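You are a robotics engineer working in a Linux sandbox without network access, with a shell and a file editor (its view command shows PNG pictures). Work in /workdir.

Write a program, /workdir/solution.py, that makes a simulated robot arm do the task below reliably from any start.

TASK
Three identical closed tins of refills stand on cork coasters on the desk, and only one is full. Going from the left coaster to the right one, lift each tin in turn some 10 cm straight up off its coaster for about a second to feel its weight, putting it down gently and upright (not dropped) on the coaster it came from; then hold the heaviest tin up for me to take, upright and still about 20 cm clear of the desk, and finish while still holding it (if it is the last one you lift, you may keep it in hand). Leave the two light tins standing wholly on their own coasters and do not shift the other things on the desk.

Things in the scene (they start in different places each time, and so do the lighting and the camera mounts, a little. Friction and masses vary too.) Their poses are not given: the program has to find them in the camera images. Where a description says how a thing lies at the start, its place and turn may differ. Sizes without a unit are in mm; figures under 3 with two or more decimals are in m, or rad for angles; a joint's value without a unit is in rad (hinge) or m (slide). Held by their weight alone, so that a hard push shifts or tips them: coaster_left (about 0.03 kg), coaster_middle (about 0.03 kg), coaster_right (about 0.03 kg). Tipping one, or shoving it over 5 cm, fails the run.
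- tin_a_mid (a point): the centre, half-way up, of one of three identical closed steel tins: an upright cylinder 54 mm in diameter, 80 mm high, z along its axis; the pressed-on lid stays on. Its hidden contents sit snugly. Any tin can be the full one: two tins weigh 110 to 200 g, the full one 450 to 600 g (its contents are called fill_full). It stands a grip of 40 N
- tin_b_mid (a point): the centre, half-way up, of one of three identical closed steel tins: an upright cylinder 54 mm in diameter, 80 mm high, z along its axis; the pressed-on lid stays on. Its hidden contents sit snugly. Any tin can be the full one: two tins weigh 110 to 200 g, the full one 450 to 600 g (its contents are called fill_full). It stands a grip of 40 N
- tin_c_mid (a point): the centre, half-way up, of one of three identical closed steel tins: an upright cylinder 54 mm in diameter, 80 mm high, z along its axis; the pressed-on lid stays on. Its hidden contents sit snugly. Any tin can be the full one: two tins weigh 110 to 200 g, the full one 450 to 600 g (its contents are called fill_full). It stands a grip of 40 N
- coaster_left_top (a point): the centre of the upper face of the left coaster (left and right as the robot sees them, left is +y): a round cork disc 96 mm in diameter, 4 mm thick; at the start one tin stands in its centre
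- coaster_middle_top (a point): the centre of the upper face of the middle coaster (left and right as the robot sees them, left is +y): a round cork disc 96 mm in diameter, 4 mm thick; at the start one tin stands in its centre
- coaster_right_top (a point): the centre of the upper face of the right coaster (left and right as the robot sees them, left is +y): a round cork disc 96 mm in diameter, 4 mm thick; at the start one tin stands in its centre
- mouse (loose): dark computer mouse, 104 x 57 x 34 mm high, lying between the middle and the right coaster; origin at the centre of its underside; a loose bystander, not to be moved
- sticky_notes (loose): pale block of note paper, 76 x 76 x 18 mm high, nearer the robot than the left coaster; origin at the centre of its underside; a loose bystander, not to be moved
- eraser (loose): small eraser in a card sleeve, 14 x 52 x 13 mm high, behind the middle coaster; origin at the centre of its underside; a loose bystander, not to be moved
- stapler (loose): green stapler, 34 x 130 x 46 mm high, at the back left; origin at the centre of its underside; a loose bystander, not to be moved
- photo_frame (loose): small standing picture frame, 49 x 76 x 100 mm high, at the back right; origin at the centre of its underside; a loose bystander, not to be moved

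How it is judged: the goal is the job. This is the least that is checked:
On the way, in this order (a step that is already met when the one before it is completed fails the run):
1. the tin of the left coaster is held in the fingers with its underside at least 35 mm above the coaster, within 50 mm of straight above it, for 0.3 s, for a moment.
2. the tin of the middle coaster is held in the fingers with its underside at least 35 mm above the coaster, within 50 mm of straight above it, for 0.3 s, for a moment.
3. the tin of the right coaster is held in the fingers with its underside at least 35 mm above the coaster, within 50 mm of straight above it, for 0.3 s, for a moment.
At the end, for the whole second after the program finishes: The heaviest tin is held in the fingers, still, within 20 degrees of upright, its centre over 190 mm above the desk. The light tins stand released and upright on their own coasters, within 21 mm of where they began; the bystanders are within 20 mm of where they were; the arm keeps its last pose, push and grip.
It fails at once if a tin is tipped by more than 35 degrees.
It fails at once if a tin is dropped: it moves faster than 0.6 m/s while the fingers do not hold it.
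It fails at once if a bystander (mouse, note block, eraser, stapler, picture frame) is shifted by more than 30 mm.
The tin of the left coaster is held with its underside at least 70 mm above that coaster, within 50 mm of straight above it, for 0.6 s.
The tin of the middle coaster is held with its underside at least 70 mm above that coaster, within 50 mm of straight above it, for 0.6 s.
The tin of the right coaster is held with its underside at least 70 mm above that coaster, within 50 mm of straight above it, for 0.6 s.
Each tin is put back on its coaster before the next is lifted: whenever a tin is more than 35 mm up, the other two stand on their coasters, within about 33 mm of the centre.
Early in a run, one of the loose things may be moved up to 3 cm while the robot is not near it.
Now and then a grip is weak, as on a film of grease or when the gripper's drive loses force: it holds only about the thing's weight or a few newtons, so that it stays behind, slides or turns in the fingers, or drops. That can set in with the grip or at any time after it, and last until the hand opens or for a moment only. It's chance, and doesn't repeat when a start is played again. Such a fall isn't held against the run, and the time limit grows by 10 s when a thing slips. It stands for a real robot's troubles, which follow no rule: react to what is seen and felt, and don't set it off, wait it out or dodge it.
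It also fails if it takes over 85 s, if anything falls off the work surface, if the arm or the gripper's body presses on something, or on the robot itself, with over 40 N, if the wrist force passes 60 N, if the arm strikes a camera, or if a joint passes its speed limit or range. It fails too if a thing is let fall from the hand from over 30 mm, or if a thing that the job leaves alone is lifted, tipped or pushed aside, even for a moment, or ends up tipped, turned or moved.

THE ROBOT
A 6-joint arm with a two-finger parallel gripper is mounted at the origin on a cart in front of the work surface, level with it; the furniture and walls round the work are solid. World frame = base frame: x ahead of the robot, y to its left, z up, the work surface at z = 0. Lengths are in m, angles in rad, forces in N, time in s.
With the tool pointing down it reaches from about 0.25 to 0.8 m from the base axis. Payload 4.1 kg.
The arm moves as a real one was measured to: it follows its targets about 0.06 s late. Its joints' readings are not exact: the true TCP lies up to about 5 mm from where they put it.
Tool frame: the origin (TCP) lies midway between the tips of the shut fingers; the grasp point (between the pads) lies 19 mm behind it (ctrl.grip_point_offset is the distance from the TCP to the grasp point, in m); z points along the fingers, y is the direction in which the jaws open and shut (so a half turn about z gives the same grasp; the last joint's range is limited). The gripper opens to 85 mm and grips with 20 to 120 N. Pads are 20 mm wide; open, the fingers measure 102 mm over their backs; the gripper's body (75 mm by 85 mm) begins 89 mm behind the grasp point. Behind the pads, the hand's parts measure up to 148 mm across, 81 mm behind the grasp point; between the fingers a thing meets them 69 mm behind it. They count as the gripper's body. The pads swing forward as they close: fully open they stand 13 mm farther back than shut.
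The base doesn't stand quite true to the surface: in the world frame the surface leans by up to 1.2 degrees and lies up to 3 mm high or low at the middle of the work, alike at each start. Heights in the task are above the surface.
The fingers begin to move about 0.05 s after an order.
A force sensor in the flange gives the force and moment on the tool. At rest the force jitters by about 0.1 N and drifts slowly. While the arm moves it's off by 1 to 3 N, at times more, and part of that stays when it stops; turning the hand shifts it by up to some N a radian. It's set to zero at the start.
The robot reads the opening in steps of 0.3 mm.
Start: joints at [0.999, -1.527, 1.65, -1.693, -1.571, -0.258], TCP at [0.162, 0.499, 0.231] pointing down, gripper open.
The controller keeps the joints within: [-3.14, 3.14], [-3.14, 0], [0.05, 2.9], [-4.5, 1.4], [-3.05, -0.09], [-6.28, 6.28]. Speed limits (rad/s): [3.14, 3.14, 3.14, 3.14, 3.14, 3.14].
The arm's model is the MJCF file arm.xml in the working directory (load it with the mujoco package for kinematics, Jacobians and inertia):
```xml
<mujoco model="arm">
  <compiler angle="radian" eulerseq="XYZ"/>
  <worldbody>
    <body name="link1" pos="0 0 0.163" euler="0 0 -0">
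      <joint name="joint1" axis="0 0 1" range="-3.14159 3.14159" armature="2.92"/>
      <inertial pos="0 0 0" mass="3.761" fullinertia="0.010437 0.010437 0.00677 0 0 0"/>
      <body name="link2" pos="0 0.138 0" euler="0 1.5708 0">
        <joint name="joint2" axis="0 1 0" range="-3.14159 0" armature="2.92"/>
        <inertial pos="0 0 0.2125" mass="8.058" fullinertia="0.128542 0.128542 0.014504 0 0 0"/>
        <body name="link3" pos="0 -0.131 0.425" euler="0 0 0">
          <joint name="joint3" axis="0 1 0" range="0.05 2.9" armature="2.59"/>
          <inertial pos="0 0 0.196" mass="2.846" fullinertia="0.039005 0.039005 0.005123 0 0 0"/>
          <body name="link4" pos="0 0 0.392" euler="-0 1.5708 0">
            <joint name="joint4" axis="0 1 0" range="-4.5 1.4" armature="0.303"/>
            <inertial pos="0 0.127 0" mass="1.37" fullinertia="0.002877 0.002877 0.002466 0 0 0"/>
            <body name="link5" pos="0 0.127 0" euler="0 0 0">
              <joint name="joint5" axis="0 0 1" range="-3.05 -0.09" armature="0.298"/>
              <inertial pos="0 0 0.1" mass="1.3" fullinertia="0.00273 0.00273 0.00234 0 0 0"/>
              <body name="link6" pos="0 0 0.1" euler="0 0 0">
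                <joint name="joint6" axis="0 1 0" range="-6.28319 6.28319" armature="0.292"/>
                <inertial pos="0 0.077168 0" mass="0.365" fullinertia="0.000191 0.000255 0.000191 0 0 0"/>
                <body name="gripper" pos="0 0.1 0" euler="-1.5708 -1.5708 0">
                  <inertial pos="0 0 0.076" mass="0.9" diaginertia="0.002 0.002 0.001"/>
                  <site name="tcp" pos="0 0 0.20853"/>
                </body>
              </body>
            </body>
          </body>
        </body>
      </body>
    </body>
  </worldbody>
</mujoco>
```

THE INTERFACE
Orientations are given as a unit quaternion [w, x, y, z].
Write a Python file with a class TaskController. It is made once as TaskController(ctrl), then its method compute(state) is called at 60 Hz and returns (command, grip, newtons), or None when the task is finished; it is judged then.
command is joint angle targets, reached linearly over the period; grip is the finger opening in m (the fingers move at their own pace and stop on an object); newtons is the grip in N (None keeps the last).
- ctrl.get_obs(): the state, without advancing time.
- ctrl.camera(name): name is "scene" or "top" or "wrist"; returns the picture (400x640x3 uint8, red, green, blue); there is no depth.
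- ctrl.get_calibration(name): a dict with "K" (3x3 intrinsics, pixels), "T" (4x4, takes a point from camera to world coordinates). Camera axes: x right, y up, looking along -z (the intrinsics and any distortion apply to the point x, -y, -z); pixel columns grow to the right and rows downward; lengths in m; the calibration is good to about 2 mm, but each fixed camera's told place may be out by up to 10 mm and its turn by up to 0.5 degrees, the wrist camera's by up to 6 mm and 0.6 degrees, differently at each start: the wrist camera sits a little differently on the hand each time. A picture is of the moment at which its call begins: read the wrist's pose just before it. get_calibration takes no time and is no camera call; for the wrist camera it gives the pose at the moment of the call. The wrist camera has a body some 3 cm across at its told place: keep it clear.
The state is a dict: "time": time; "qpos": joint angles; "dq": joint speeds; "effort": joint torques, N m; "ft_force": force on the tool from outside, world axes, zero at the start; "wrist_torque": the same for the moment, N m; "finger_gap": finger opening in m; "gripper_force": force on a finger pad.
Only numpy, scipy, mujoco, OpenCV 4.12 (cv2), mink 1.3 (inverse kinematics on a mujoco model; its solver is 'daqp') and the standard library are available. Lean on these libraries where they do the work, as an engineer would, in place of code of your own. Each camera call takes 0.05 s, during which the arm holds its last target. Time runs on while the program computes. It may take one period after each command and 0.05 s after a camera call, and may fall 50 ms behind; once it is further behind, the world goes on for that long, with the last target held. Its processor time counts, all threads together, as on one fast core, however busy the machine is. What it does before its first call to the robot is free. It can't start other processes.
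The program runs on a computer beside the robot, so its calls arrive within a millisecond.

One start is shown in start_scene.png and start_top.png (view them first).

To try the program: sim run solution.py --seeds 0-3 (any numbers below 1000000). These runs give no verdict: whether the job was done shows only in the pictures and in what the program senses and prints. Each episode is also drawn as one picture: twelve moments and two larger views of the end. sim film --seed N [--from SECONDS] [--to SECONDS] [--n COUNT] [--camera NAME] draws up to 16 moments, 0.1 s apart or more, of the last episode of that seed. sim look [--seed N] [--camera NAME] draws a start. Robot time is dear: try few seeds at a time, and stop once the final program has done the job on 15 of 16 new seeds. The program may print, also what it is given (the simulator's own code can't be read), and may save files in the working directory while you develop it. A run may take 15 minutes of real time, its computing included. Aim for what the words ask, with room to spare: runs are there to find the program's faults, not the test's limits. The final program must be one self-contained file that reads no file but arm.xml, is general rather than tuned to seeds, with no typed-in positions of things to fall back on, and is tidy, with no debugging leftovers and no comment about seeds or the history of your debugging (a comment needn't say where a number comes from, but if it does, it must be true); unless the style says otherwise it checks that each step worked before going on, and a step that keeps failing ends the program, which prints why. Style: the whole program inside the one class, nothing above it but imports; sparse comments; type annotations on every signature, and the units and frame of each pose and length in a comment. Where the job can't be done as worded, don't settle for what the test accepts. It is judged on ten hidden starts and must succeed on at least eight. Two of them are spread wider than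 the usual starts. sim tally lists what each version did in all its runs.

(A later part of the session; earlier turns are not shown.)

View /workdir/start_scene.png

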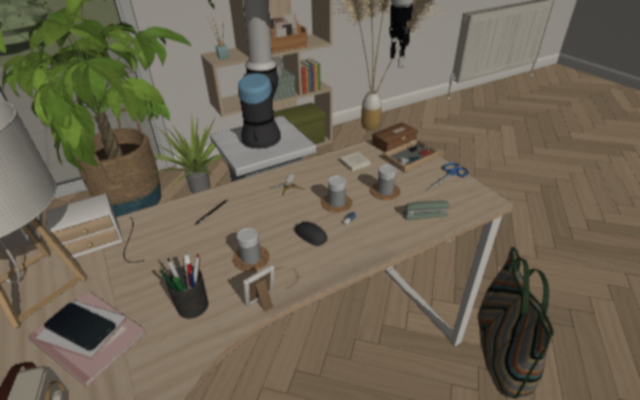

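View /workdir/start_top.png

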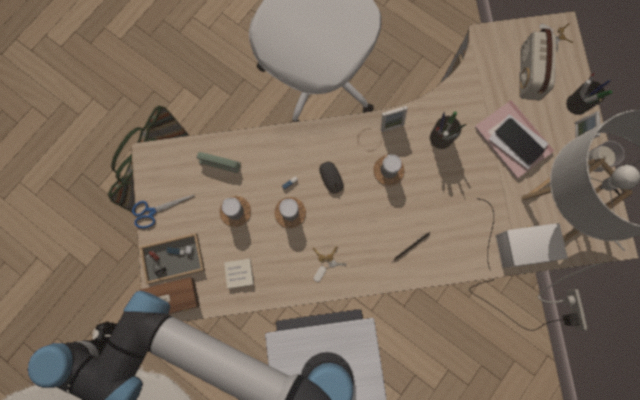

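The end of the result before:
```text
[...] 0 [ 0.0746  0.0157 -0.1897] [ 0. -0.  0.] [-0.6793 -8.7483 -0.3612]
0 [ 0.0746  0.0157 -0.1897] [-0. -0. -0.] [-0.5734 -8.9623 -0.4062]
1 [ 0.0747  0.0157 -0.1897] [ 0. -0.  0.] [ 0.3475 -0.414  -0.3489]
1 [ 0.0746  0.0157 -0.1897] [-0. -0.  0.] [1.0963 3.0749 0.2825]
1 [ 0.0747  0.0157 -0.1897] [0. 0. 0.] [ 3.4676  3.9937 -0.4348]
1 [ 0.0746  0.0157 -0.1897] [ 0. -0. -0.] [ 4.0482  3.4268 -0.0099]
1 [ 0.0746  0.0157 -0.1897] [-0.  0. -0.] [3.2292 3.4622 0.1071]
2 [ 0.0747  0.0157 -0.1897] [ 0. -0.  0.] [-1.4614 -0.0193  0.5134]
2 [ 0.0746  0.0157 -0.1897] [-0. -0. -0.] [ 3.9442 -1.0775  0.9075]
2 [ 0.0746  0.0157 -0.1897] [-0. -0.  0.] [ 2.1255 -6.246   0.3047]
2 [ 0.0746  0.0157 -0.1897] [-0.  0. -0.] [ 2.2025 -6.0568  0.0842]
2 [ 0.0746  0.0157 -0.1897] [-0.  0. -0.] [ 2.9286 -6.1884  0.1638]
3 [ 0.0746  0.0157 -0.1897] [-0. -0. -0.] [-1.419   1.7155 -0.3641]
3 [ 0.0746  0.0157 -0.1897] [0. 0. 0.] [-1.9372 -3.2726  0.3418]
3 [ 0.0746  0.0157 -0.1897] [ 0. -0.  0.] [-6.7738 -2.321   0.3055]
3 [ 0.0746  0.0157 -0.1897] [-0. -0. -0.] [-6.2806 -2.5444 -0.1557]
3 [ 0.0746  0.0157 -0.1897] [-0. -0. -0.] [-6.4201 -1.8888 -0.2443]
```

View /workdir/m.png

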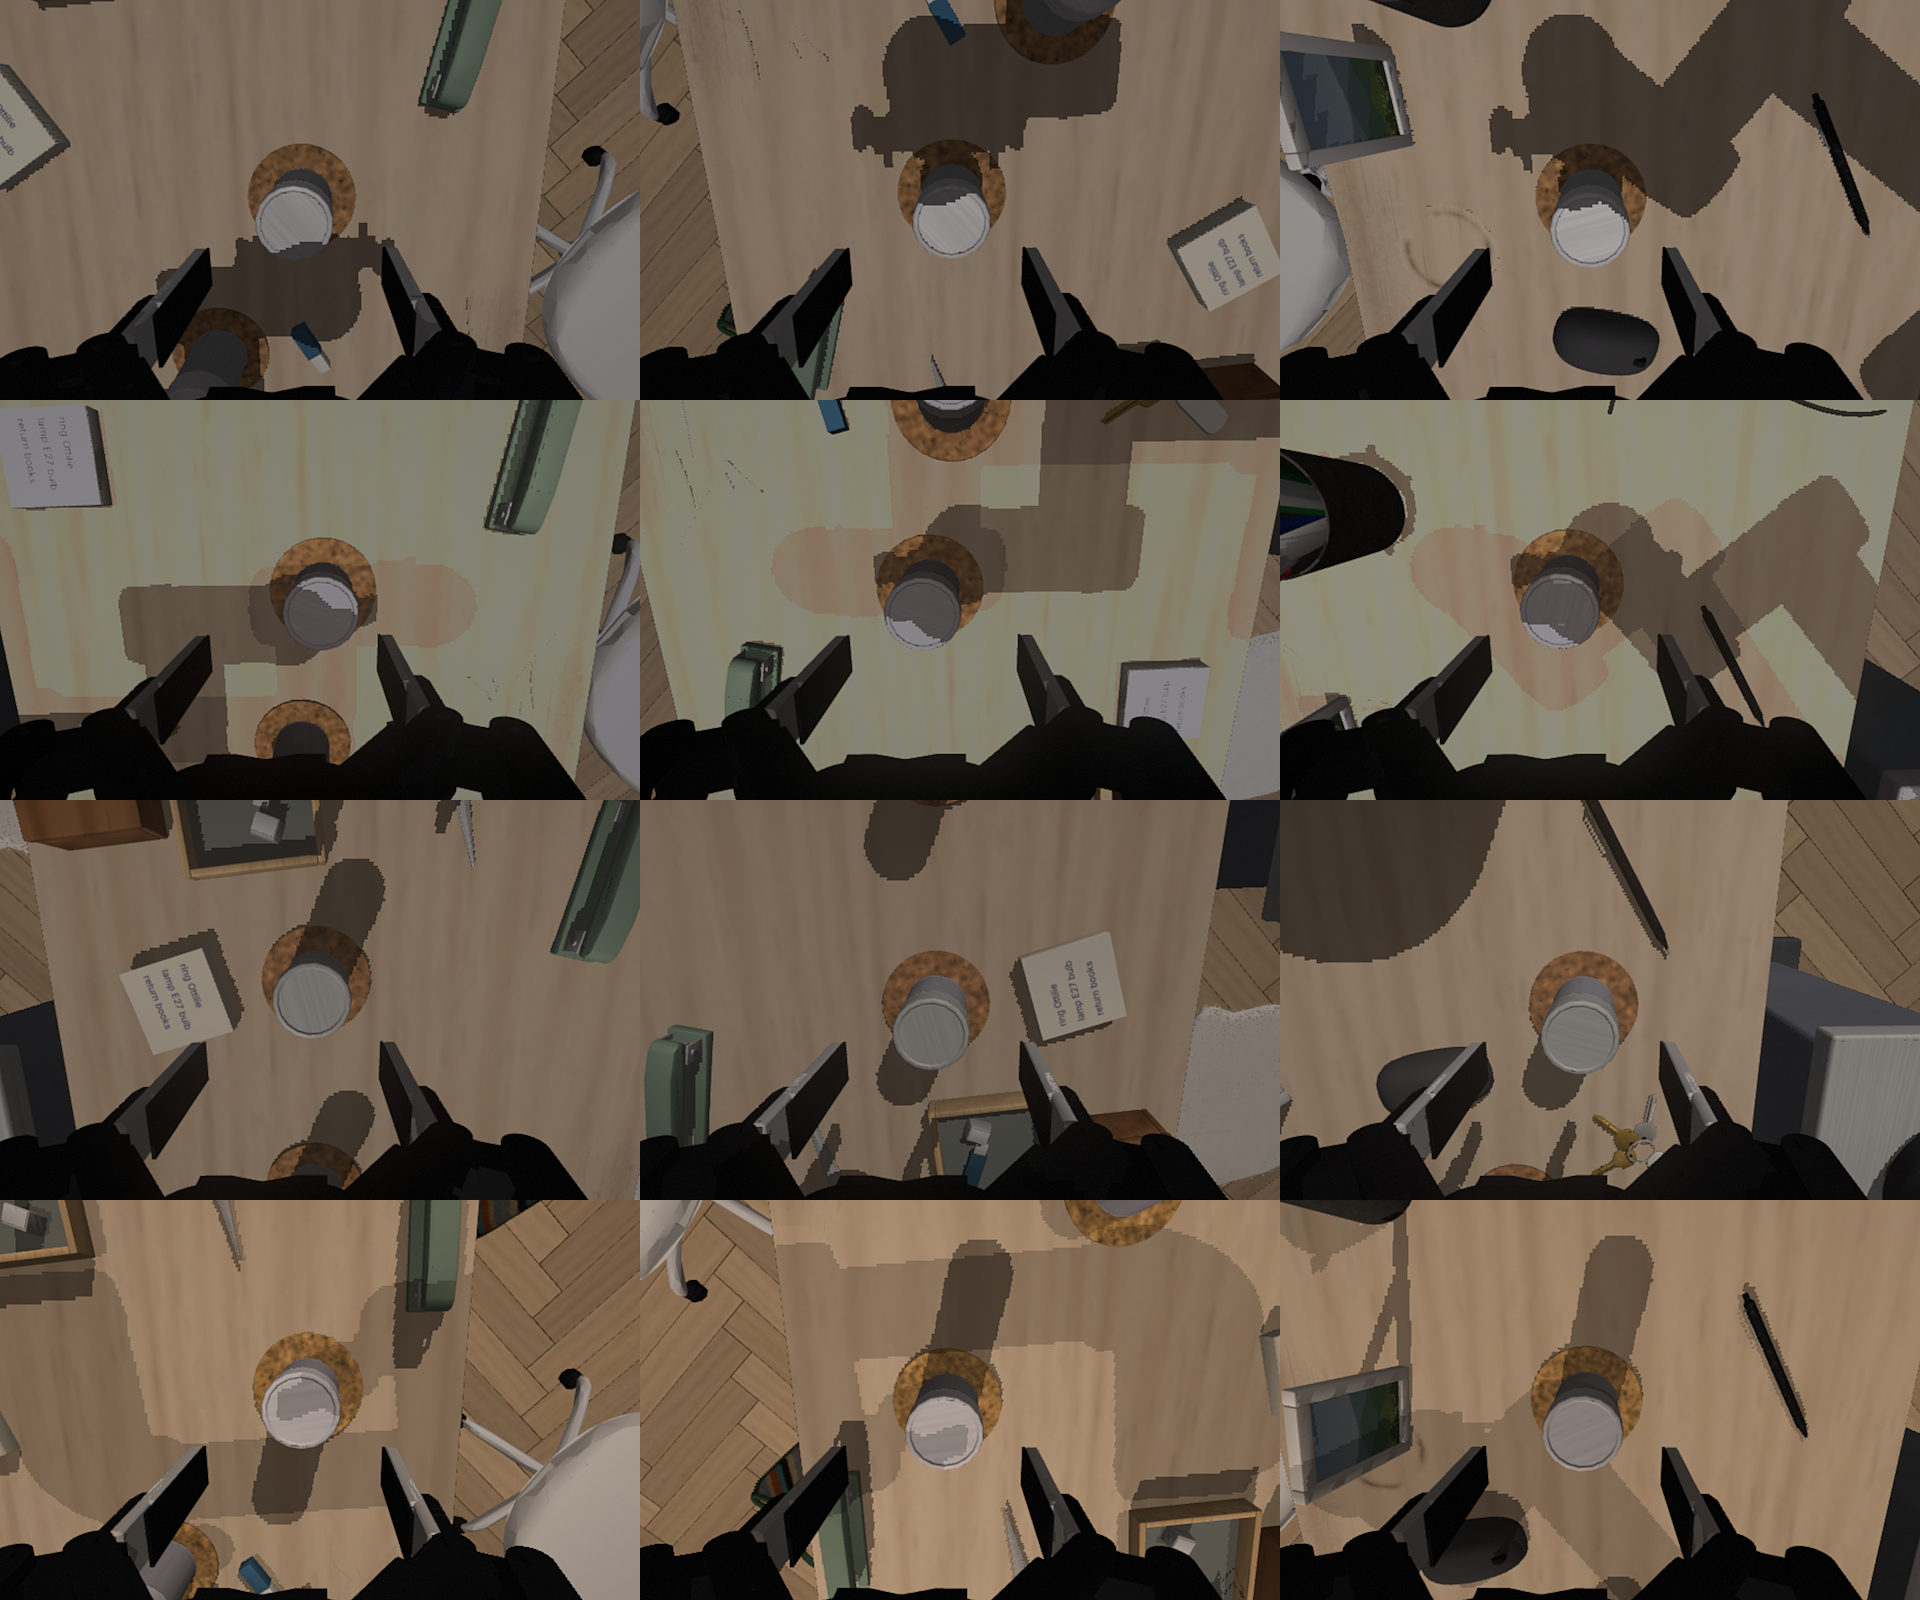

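```bash
cd /workdir; cat > solution.py <<'E'
from typing import Any, Callable, Generator, Optional

import cv2
import mink
import mujoco
import numpy as np
from scipy.optimize import least_squares


class TaskController:
    """Weighs three tins from left to right and holds up the heaviest."""

    RATE = 60.0  # Hz
    TIN_RADIUS = 0.027  # m
    COASTER_RADIUS = 0.048  # m
    COASTER_Z = 0.004  # m, world: upper face of a coaster
    LID_Z = 0.084  # m, world: lid of a tin on its coaster
    GRASP_Z = 0.024  # m, world: TCP when gripping a standing tin
    TRAVEL_Z = 0.18  # m, world: TCP when looking and moving between tins
    LIFT = 0.105  # m, world z: rise for weighing
    OPEN = 0.080  # m, finger gap
    GRIP_FORCE = 32.0  # N

    def __init__(self, ctrl: Any) -> None:
        self.ctrl = ctrl
        self.state = ctrl.get_obs()
        self.arm = mink.Configuration(mujoco.MjModel.from_xml_path("arm.xml"), np.array(self.state["qpos"]))
        self.tcp_task = mink.FrameTask("tcp", "site", position_cost=1.0, orientation_cost=1.0)
        pose = self.arm.get_transform_frame_to_world("tcp", "site").as_matrix()
        self.position = pose[:3, 3]
        self.yaw = float(np.arctan2(pose[1, 0], pose[0, 0]))
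        self.camera_offset = (np.linalg.inv(pose) @ ctrl.get_calibration("wrist")["T"])[:2, 3]
        self.camera_bias = np.zeros(2)
        self.grip = self.OPEN
        self.script = self.run()

    def compute(self, state):
        self.state = state
        try:
            next(self.script)
        except StopIteration:
            return None
        return self.arm.q, self.grip, self.GRIP_FORCE

    def run(self):
        image, cal = self.picture("top")
        sites = self.find_coasters(image, cal)
        seen = []
        for yaw in (0, np.pi/2):
            yield from self.move([*(sites[0] - self.rotation(yaw)[:2, :2] @ self.camera_offset), self.TRAVEL_Z], yaw)
            yield from self.wait(0.25)
            image, cal = self.picture("wrist")
            r = self.fit_disc(self.warmth(image), cal, sites[0], self.LID_Z, self.TIN_RADIUS, -1)
            print(sites[0], r, self.fit_disc(self.warmth(image), cal, sites[0], self.COASTER_Z, self.COASTER_RADIUS, 1))
            seen.append(r[0])
        self.camera_bias = np.linalg.solve((self.rotation(0) - self.rotation(np.pi/2))[:2, :2], seen[0] - seen[1])
        print('bias', self.camera_bias)
        for site in sites:
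            yield from self.move([*(site - self.rotation(yaw)[:2, :2] @ self.camera_offset), self.TRAVEL_Z], yaw)
            yield from self.wait(0.25)
            image, cal = self.picture("wrist")
            r = self.fit_disc(self.warmth(image), cal, site, self.LID_Z, self.TIN_RADIUS, -1)
            print(site, r, self.fit_disc(self.warmth(image), cal, site, self.COASTER_Z, self.COASTER_RADIUS, 1))
            xy = r[0] - self.rotation(yaw)[:2, :2] @ self.camera_bias
            yield from self.move([*xy, self.GRASP_Z + self.LIFT], yaw)
            yield from self.wait(0.5)
            yield from self.move([*xy, self.GRASP_Z], yaw, 0.15)
            yield from self.wait(0.5)
            self.picture("wrist")
            self.grip = 0.0
            yield from self.wait(1.0)
            self.picture("wrist")
            yield from self.move([*xy, self.GRASP_Z + self.LIFT], yaw, 0.15)
            yield from self.wait(1.2)
            self.picture("wrist")
            yield from self.move([*xy, self.GRASP_Z + 0.005], yaw, 0.15)
            yield from self.wait(0.3)
            f0 = self.state['ft_force'][2]
            while self.state['ft_force'][2] - f0 < 7 and self.position[2] > self.GRASP_Z - 0.003:
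                self.command(self.position - [0, 0, 0.01 / 60], yaw)
                yield
            yield from self.wait(0.3)
            self.grip = self.OPEN
            yield from self.wait(0.7)
            yield from self.move([*xy, self.GRASP_Z + self.LIFT], yaw, 0.15)
            yield from self.wait(0.7)
            yield from self.move([*xy, self.TRAVEL_Z], yaw)

    @staticmethod
    def rotation(yaw):
        c, s = np.cos(yaw), np.sin(yaw)
        return np.array([[c, s, 0.0], [s, -c, 0.0], [0.0, 0.0, -1.0]])

    def command(self, position, yaw):
        self.position, self.yaw = position, yaw
        self.tcp_task.set_target(mink.SE3.from_rotation_and_translation(mink.SO3.from_matrix(self.rotation(yaw)), position))
        for _ in range(2):
            self.arm.integrate_inplace(mink.solve_ik(self.arm, [self.tcp_task], 1.0, "daqp", 1e-6), 1.0)

    def move(self, goal, yaw, speed=0.4):
        start, start_yaw = self.position, self.yaw
        span = np.asarray(goal) - start
        d = np.linalg.norm(span)
        T = max(1.875 * d / speed, np.sqrt(5.8 * d / 1.2), 1.875 * abs(yaw - start_yaw) / 2.0, 0.2)
        for u in np.linspace(0, 1, int(T * self.RATE) + 1)[1:]:
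            s = u**3 * (10 - 15 * u + 6 * u * u)
            self.command(start + s * span, start_yaw + s * (yaw - start_yaw))
            yield

    def wait(self, seconds):
        for _ in range(round(seconds * self.RATE)):
            yield

    def picture(self, name):
        cal = self.ctrl.get_calibration(name)
        return self.ctrl.camera(name).astype(np.float32), cal

    @staticmethod
    def warmth(image):
        r, g, b = cv2.split(image)
        return (r - b) / (r + g + b + 15.0)

    @staticmethod
    def sample(image, cal, x, y, z):
        points = np.stack(np.broadcast_arrays(x, y, z), axis=-1)
        rays = ((points - cal["T"][:3, 3]) @ cal["T"][:3, :3] * [1, -1, -1]) @ cal["K"].T
        pixels = (rays[..., :2] / rays[..., 2:]).astype(np.float32)
        return cv2.remap(image, pixels, None, cv2.INTER_LINEAR, borderMode=cv2.BORDER_REPLICATE)

    def find_coasters(self, image, cal):
        cell = 0.004
        x, y = np.mgrid[0.2:0.85:cell, -0.6:0.6:cell]
        warmth = self.warmth(image)
        desk = cv2.GaussianBlur(self.sample(warmth, cal, x, y, self.COASTER_Z), (0, 0), 0.8)
        lid = cv2.blur(self.sample(warmth, cal, x, y, self.LID_Z), (7, 7))
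        angles = np.linspace(0, 2 * np.pi, 16, endpoint=False)
        spokes = np.c_[np.cos(angles), np.sin(angles)] / cell
        inside, outside = (
            np.array([np.roll(desk, shift, (0, 1)) for shift in np.rint(radius * spokes).astype(int)])
            for radius in (self.COASTER_RADIUS - 0.008, self.COASTER_RADIUS + 0.010))
        rim = np.sort(inside - outside, axis=0)[3:11].mean(axis=0)
        score = np.sqrt(rim.clip(0) * (np.median(inside, axis=0) - 2 * np.abs(lid)).clip(0))
        sites = []
        for _ in range(4):
            peak = np.unravel_index(score.argmax(), score.shape)
            print(round(score[peak], 3), end=' ')
            sites.append(np.array([x[peak], y[peak]]))
            score[np.hypot(x - x[peak], y - y[peak]) < 1.8 * self.COASTER_RADIUS] = 0
        print()
        return sorted(sites[:3], key=lambda site: -site[1])

    def fit_disc(self, warmth, cal, near, z, radius, sign):
        cell = 0.002
        dx, dy = np.mgrid[-60:61, -60:61] * cell
        patch = sign * self.sample(warmth, cal, near[0] + dx, near[1] + dy, z)
        r = np.hypot(dx, dy)
        inner, outer = (r < radius) & (r > radius - 0.007), (r > radius) & (r < radius + 0.007)
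        score = cv2.filter2D(patch, -1, (inner / inner.sum() - outer / outer.sum())[30:-30, 30:-30])
        peak = np.unravel_index(np.where(r < 0.06, score, -1).argmax(), score.shape)
        centre = near + [dx[peak], dy[peak]]
        angles = np.linspace(0, 2 * np.pi, 72, endpoint=False)
        spokes = np.c_[np.cos(angles), np.sin(angles)]
        radii = radius + np.linspace(-0.006, 0.006, 49)
        profile = sign * self.sample(warmth, cal, centre[0] + spokes[:, :1] * radii, centre[1] + spokes[:, 1:] * radii, z)
        fall = -np.gradient(cv2.GaussianBlur(profile, (13, 1), 2.5), axis=1)
        edge = centre + spokes * radii[fall.argmax(axis=1)][:, None]
        fit = least_squares(lambda p: np.linalg.norm(edge - p[:2], axis=1) - p[2], [*centre, radius], loss="cauchy", f_scale=0.0005)
        return fit.x[:2], round(fit.x[2], 5), np.mean(np.abs(fit.fun) < 0.0012), score[peak]
E
cat > dev/hook.py <<'E'

import pickle as _pk, os as _os, time as _tm
_Base = TaskController
class TaskController(_Base):
    def __init__(self, ctrl):
        self._log=[]; self._pics=[]
        np.set_printoptions(precision=4,suppress=True)
        super().__init__(ctrl)
    def picture(self, name):
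        im,cal=super().picture(name)
        self._pics.append(dict(n=name,im=im.astype(np.uint8),cal=cal,t=self.state['time'],p=self.position.copy(),yaw=self.yaw,bias=self.camera_bias.copy()))
        return im,cal
    def compute(self, state):
        r=super().compute(state)
        self._log.append((state,self.position.copy(),self.grip))
        if r is None:
            _pk.dump((self._log,self._pics),open('dev/run_SEED.pkl','wb'))
        return r
E
cat > dev/go.sh <<'E'
#!/bin/bash
# usage: go.sh seed...   (solution.py plus a logging wrapper)
cd /workdir
for s in "$@"; do cat solution.py dev/hook.py $EXTRA | sed "s/SEED/$s/" > logged.py; sim run logged.py --seeds $s; done
E
chmod +x dev/go.sh; dev/go.sh 0 6; python3 -c "import matplotlib; print(matplotlib.__version__)"
```

```text
seed 0: ran (45.57 s)
  peaks (forces smoothed over 0.04 s; joint_speed as a share of its limit): {'wrist_N': 11.84, 'joint_speed': 0.7}
  printed:
    0.106 0.103 0.1 0.036 
    [0.568 0.152] (array([0.5611, 0.1534]), np.float64(0.0268), np.float64(1.0), np.float32(0.1999464)) (array([0.5624, 0.1526]), np.float64(0.04779), np.float64(1.0), np.float32(0.12925185))
    [0.568 0.152] (array([0.5645, 0.1499]), np.float64(0.02676), np.float64(1.0), np.float32(0.21227375)) (array([0.5652, 0.1481]), np.float64(0.04775), np.float64(1.0), np.float32(0.13088042))
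    bias [-0.0034 -0.    ]
    [0.568 0.152] (array([0.5645, 0.1499]), np.float64(0.02676), np.float64(1.0), np.float32(0.21254689)) (array([0.5652, 0.1481]), np.float64(0.04775), np.float64(1.0), np.float32(0.1310106))
    [ 0.488 -0.004] (array([ 0.4803, -0.0065]), np.float64(0.02692), np.float64(1.0), np.float32(0.21187645)) (array([ 0.4808, -0.0086]), np.float64(0.04797), np.float64(1.0), np.float32(0.12555078))
    [ 0.56 -0.28] (array([ 0.5571, -0.2828]), np.float64(0.02753), np.float64(1.0), np.float32(0.1978602)) (array([ 0.5576, -0.2851]), np.float64(0.0488), np.float64(1.0), np.float32(0.117432885))
seed 0 drawn, picture: /workdir/pics/film_6_0.png
1 run
seed 6: ran (45.83 s)
  peaks (forces smoothed over 0.04 s; joint_speed as a share of its limit): {'wrist_N': 10.81, 'joint_speed': 0.71}
  printed:
    0.122 0.119 0.118 0.061 
    [0.508 0.192] (array([0.5107, 0.1941]), np.float64(0.02684), np.float64(1.0), np.float32(0.23008256)) (array([0.5119, 0.1929]), np.float64(0.04804), np.float64(1.0), np.float32(0.16773194))
    [0.508 0.192] (array([0.5121, 0.194 ]), np.float64(0.02681), np.float64(1.0), np.float32(0.23986614)) (array([0.5132, 0.1922]), np.float64(0.04794), np.float64(1.0), np.float32(0.1681489))
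    bias [-0.0007  0.0007]
    [0.508 0.192] (array([0.5121, 0.194 ]), np.float64(0.02681), np.float64(1.0), np.float32(0.23940283)) (array([0.5132, 0.1921]), np.float64(0.04793), np.float64(1.0), np.float32(0.16801983))
    [0.46  0.052] (array([0.4629, 0.0534]), np.float64(0.02695), np.float64(1.0), np.float32(0.22350365)) (array([0.464 , 0.0513]), np.float64(0.04819), np.float64(1.0), np.float32(0.16623104))
    [ 0.46  -0.284] (array([ 0.4583, -0.2815]), np.float64(0.02753), np.float64(1.0), np.float32(0.23588406)) (array([ 0.4593, -0.284 ]), np.float64(0.04898), np.float64(1.0), np.float32(0.14834522))
seed 6 drawn, picture: /workdir/pics/film_7_6.png
1 run
Traceback (most recent call last):
  File "<string>", line 1, in <module>
    import matplotlib; print(matplotlib.__version__)
    ^^^^^^^^^^^^^^^^^
ModuleNotFoundError: No module named 'matplotlib'
```

```bash
cd /workdir; cat > dev/plot.py <<'E'
import sys,pickle,cv2,numpy as np
def plot(seed,t0=0,t1=999):
    L,P=pickle.load(open(f'dev/run_{seed}.pkl','rb'))
    L=[l for l in L if t0<=l[0]['time']<=t1]
    t=np.array([l[0]['time'] for l in L]);W,H=1800,170
    ch={'z':[l[1][2] for l in L],'Fz':[l[0]['ft_force'][2] for l in L],'Fxy':[l[0]['ft_force'][:2] for l in L],'gap':[l[0]['finger_gap'] for l in L],'gf':[l[0]['gripper_force'] for l in L]}
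    out=[]
    for k,v in ch.items():
        h=H*2 if k=='Fz' else 120
        v=np.array(v).reshape(len(t),-1);im=np.full((h,W,3),255,np.uint8);lo,hi=v.min(),v.max()+1e-9
        X=lambda x:(x-t[0])/(t[-1]-t[0])*(W-1);Y=lambda y:h-5-(y-lo)/(hi-lo)*(h-10)
        for s in range(int(t[0])+1,int(t[-1])+1):
            cv2.line(im,(int(X(s)),0),(int(X(s)),h),(225,225,225))
            if k=='z':cv2.putText(im,str(s),(int(X(s)),h-3),0,.35,(0,0,0))
        if k=='Fz':
            for s in range(int(lo),int(hi)+1): cv2.line(im,(0,int(Y(s))),(W,int(Y(s))),(225,225,225) if s else (100,100,100))
        for j in range(v.shape[1]): cv2.polylines(im,[np.c_[X(t),Y(v[:,j])].astype(np.int32)],False,[(200,0,0),(0,0,200)][j])
        cv2.putText(im,f'{k} {lo:.3f}..{hi:.3f}',(5,15),0,.5,(0,0,0));im[-1]=0;out.append(im)
    return np.vstack(out)
if __name__=='__main__':
    cv2.imwrite('p.png',np.vstack([plot(*[int(x) if i==0 else float(x) for i,x in enumerate(a.split(':'))]) for a in sys.argv[1:]]))
E
python3 dev/plot.py 0 6; python3 -c "
import cv2,numpy as np,pickle
rows=[]
for s in (0,6):
    L,P=pickle.load(open(f'dev/run_{s}.pkl','rb'))
    rows.append(np.hstack([P[k]['im'][...,::-1] for k in (3,5,6)]));rows.append(np.hstack([P[k]['im'][...,::-1] for k in (12,13,14)]))
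cv2.imwrite('m.png',np.vstack(rows))"
```

View /workdir/p.png

View /workdir/m.png

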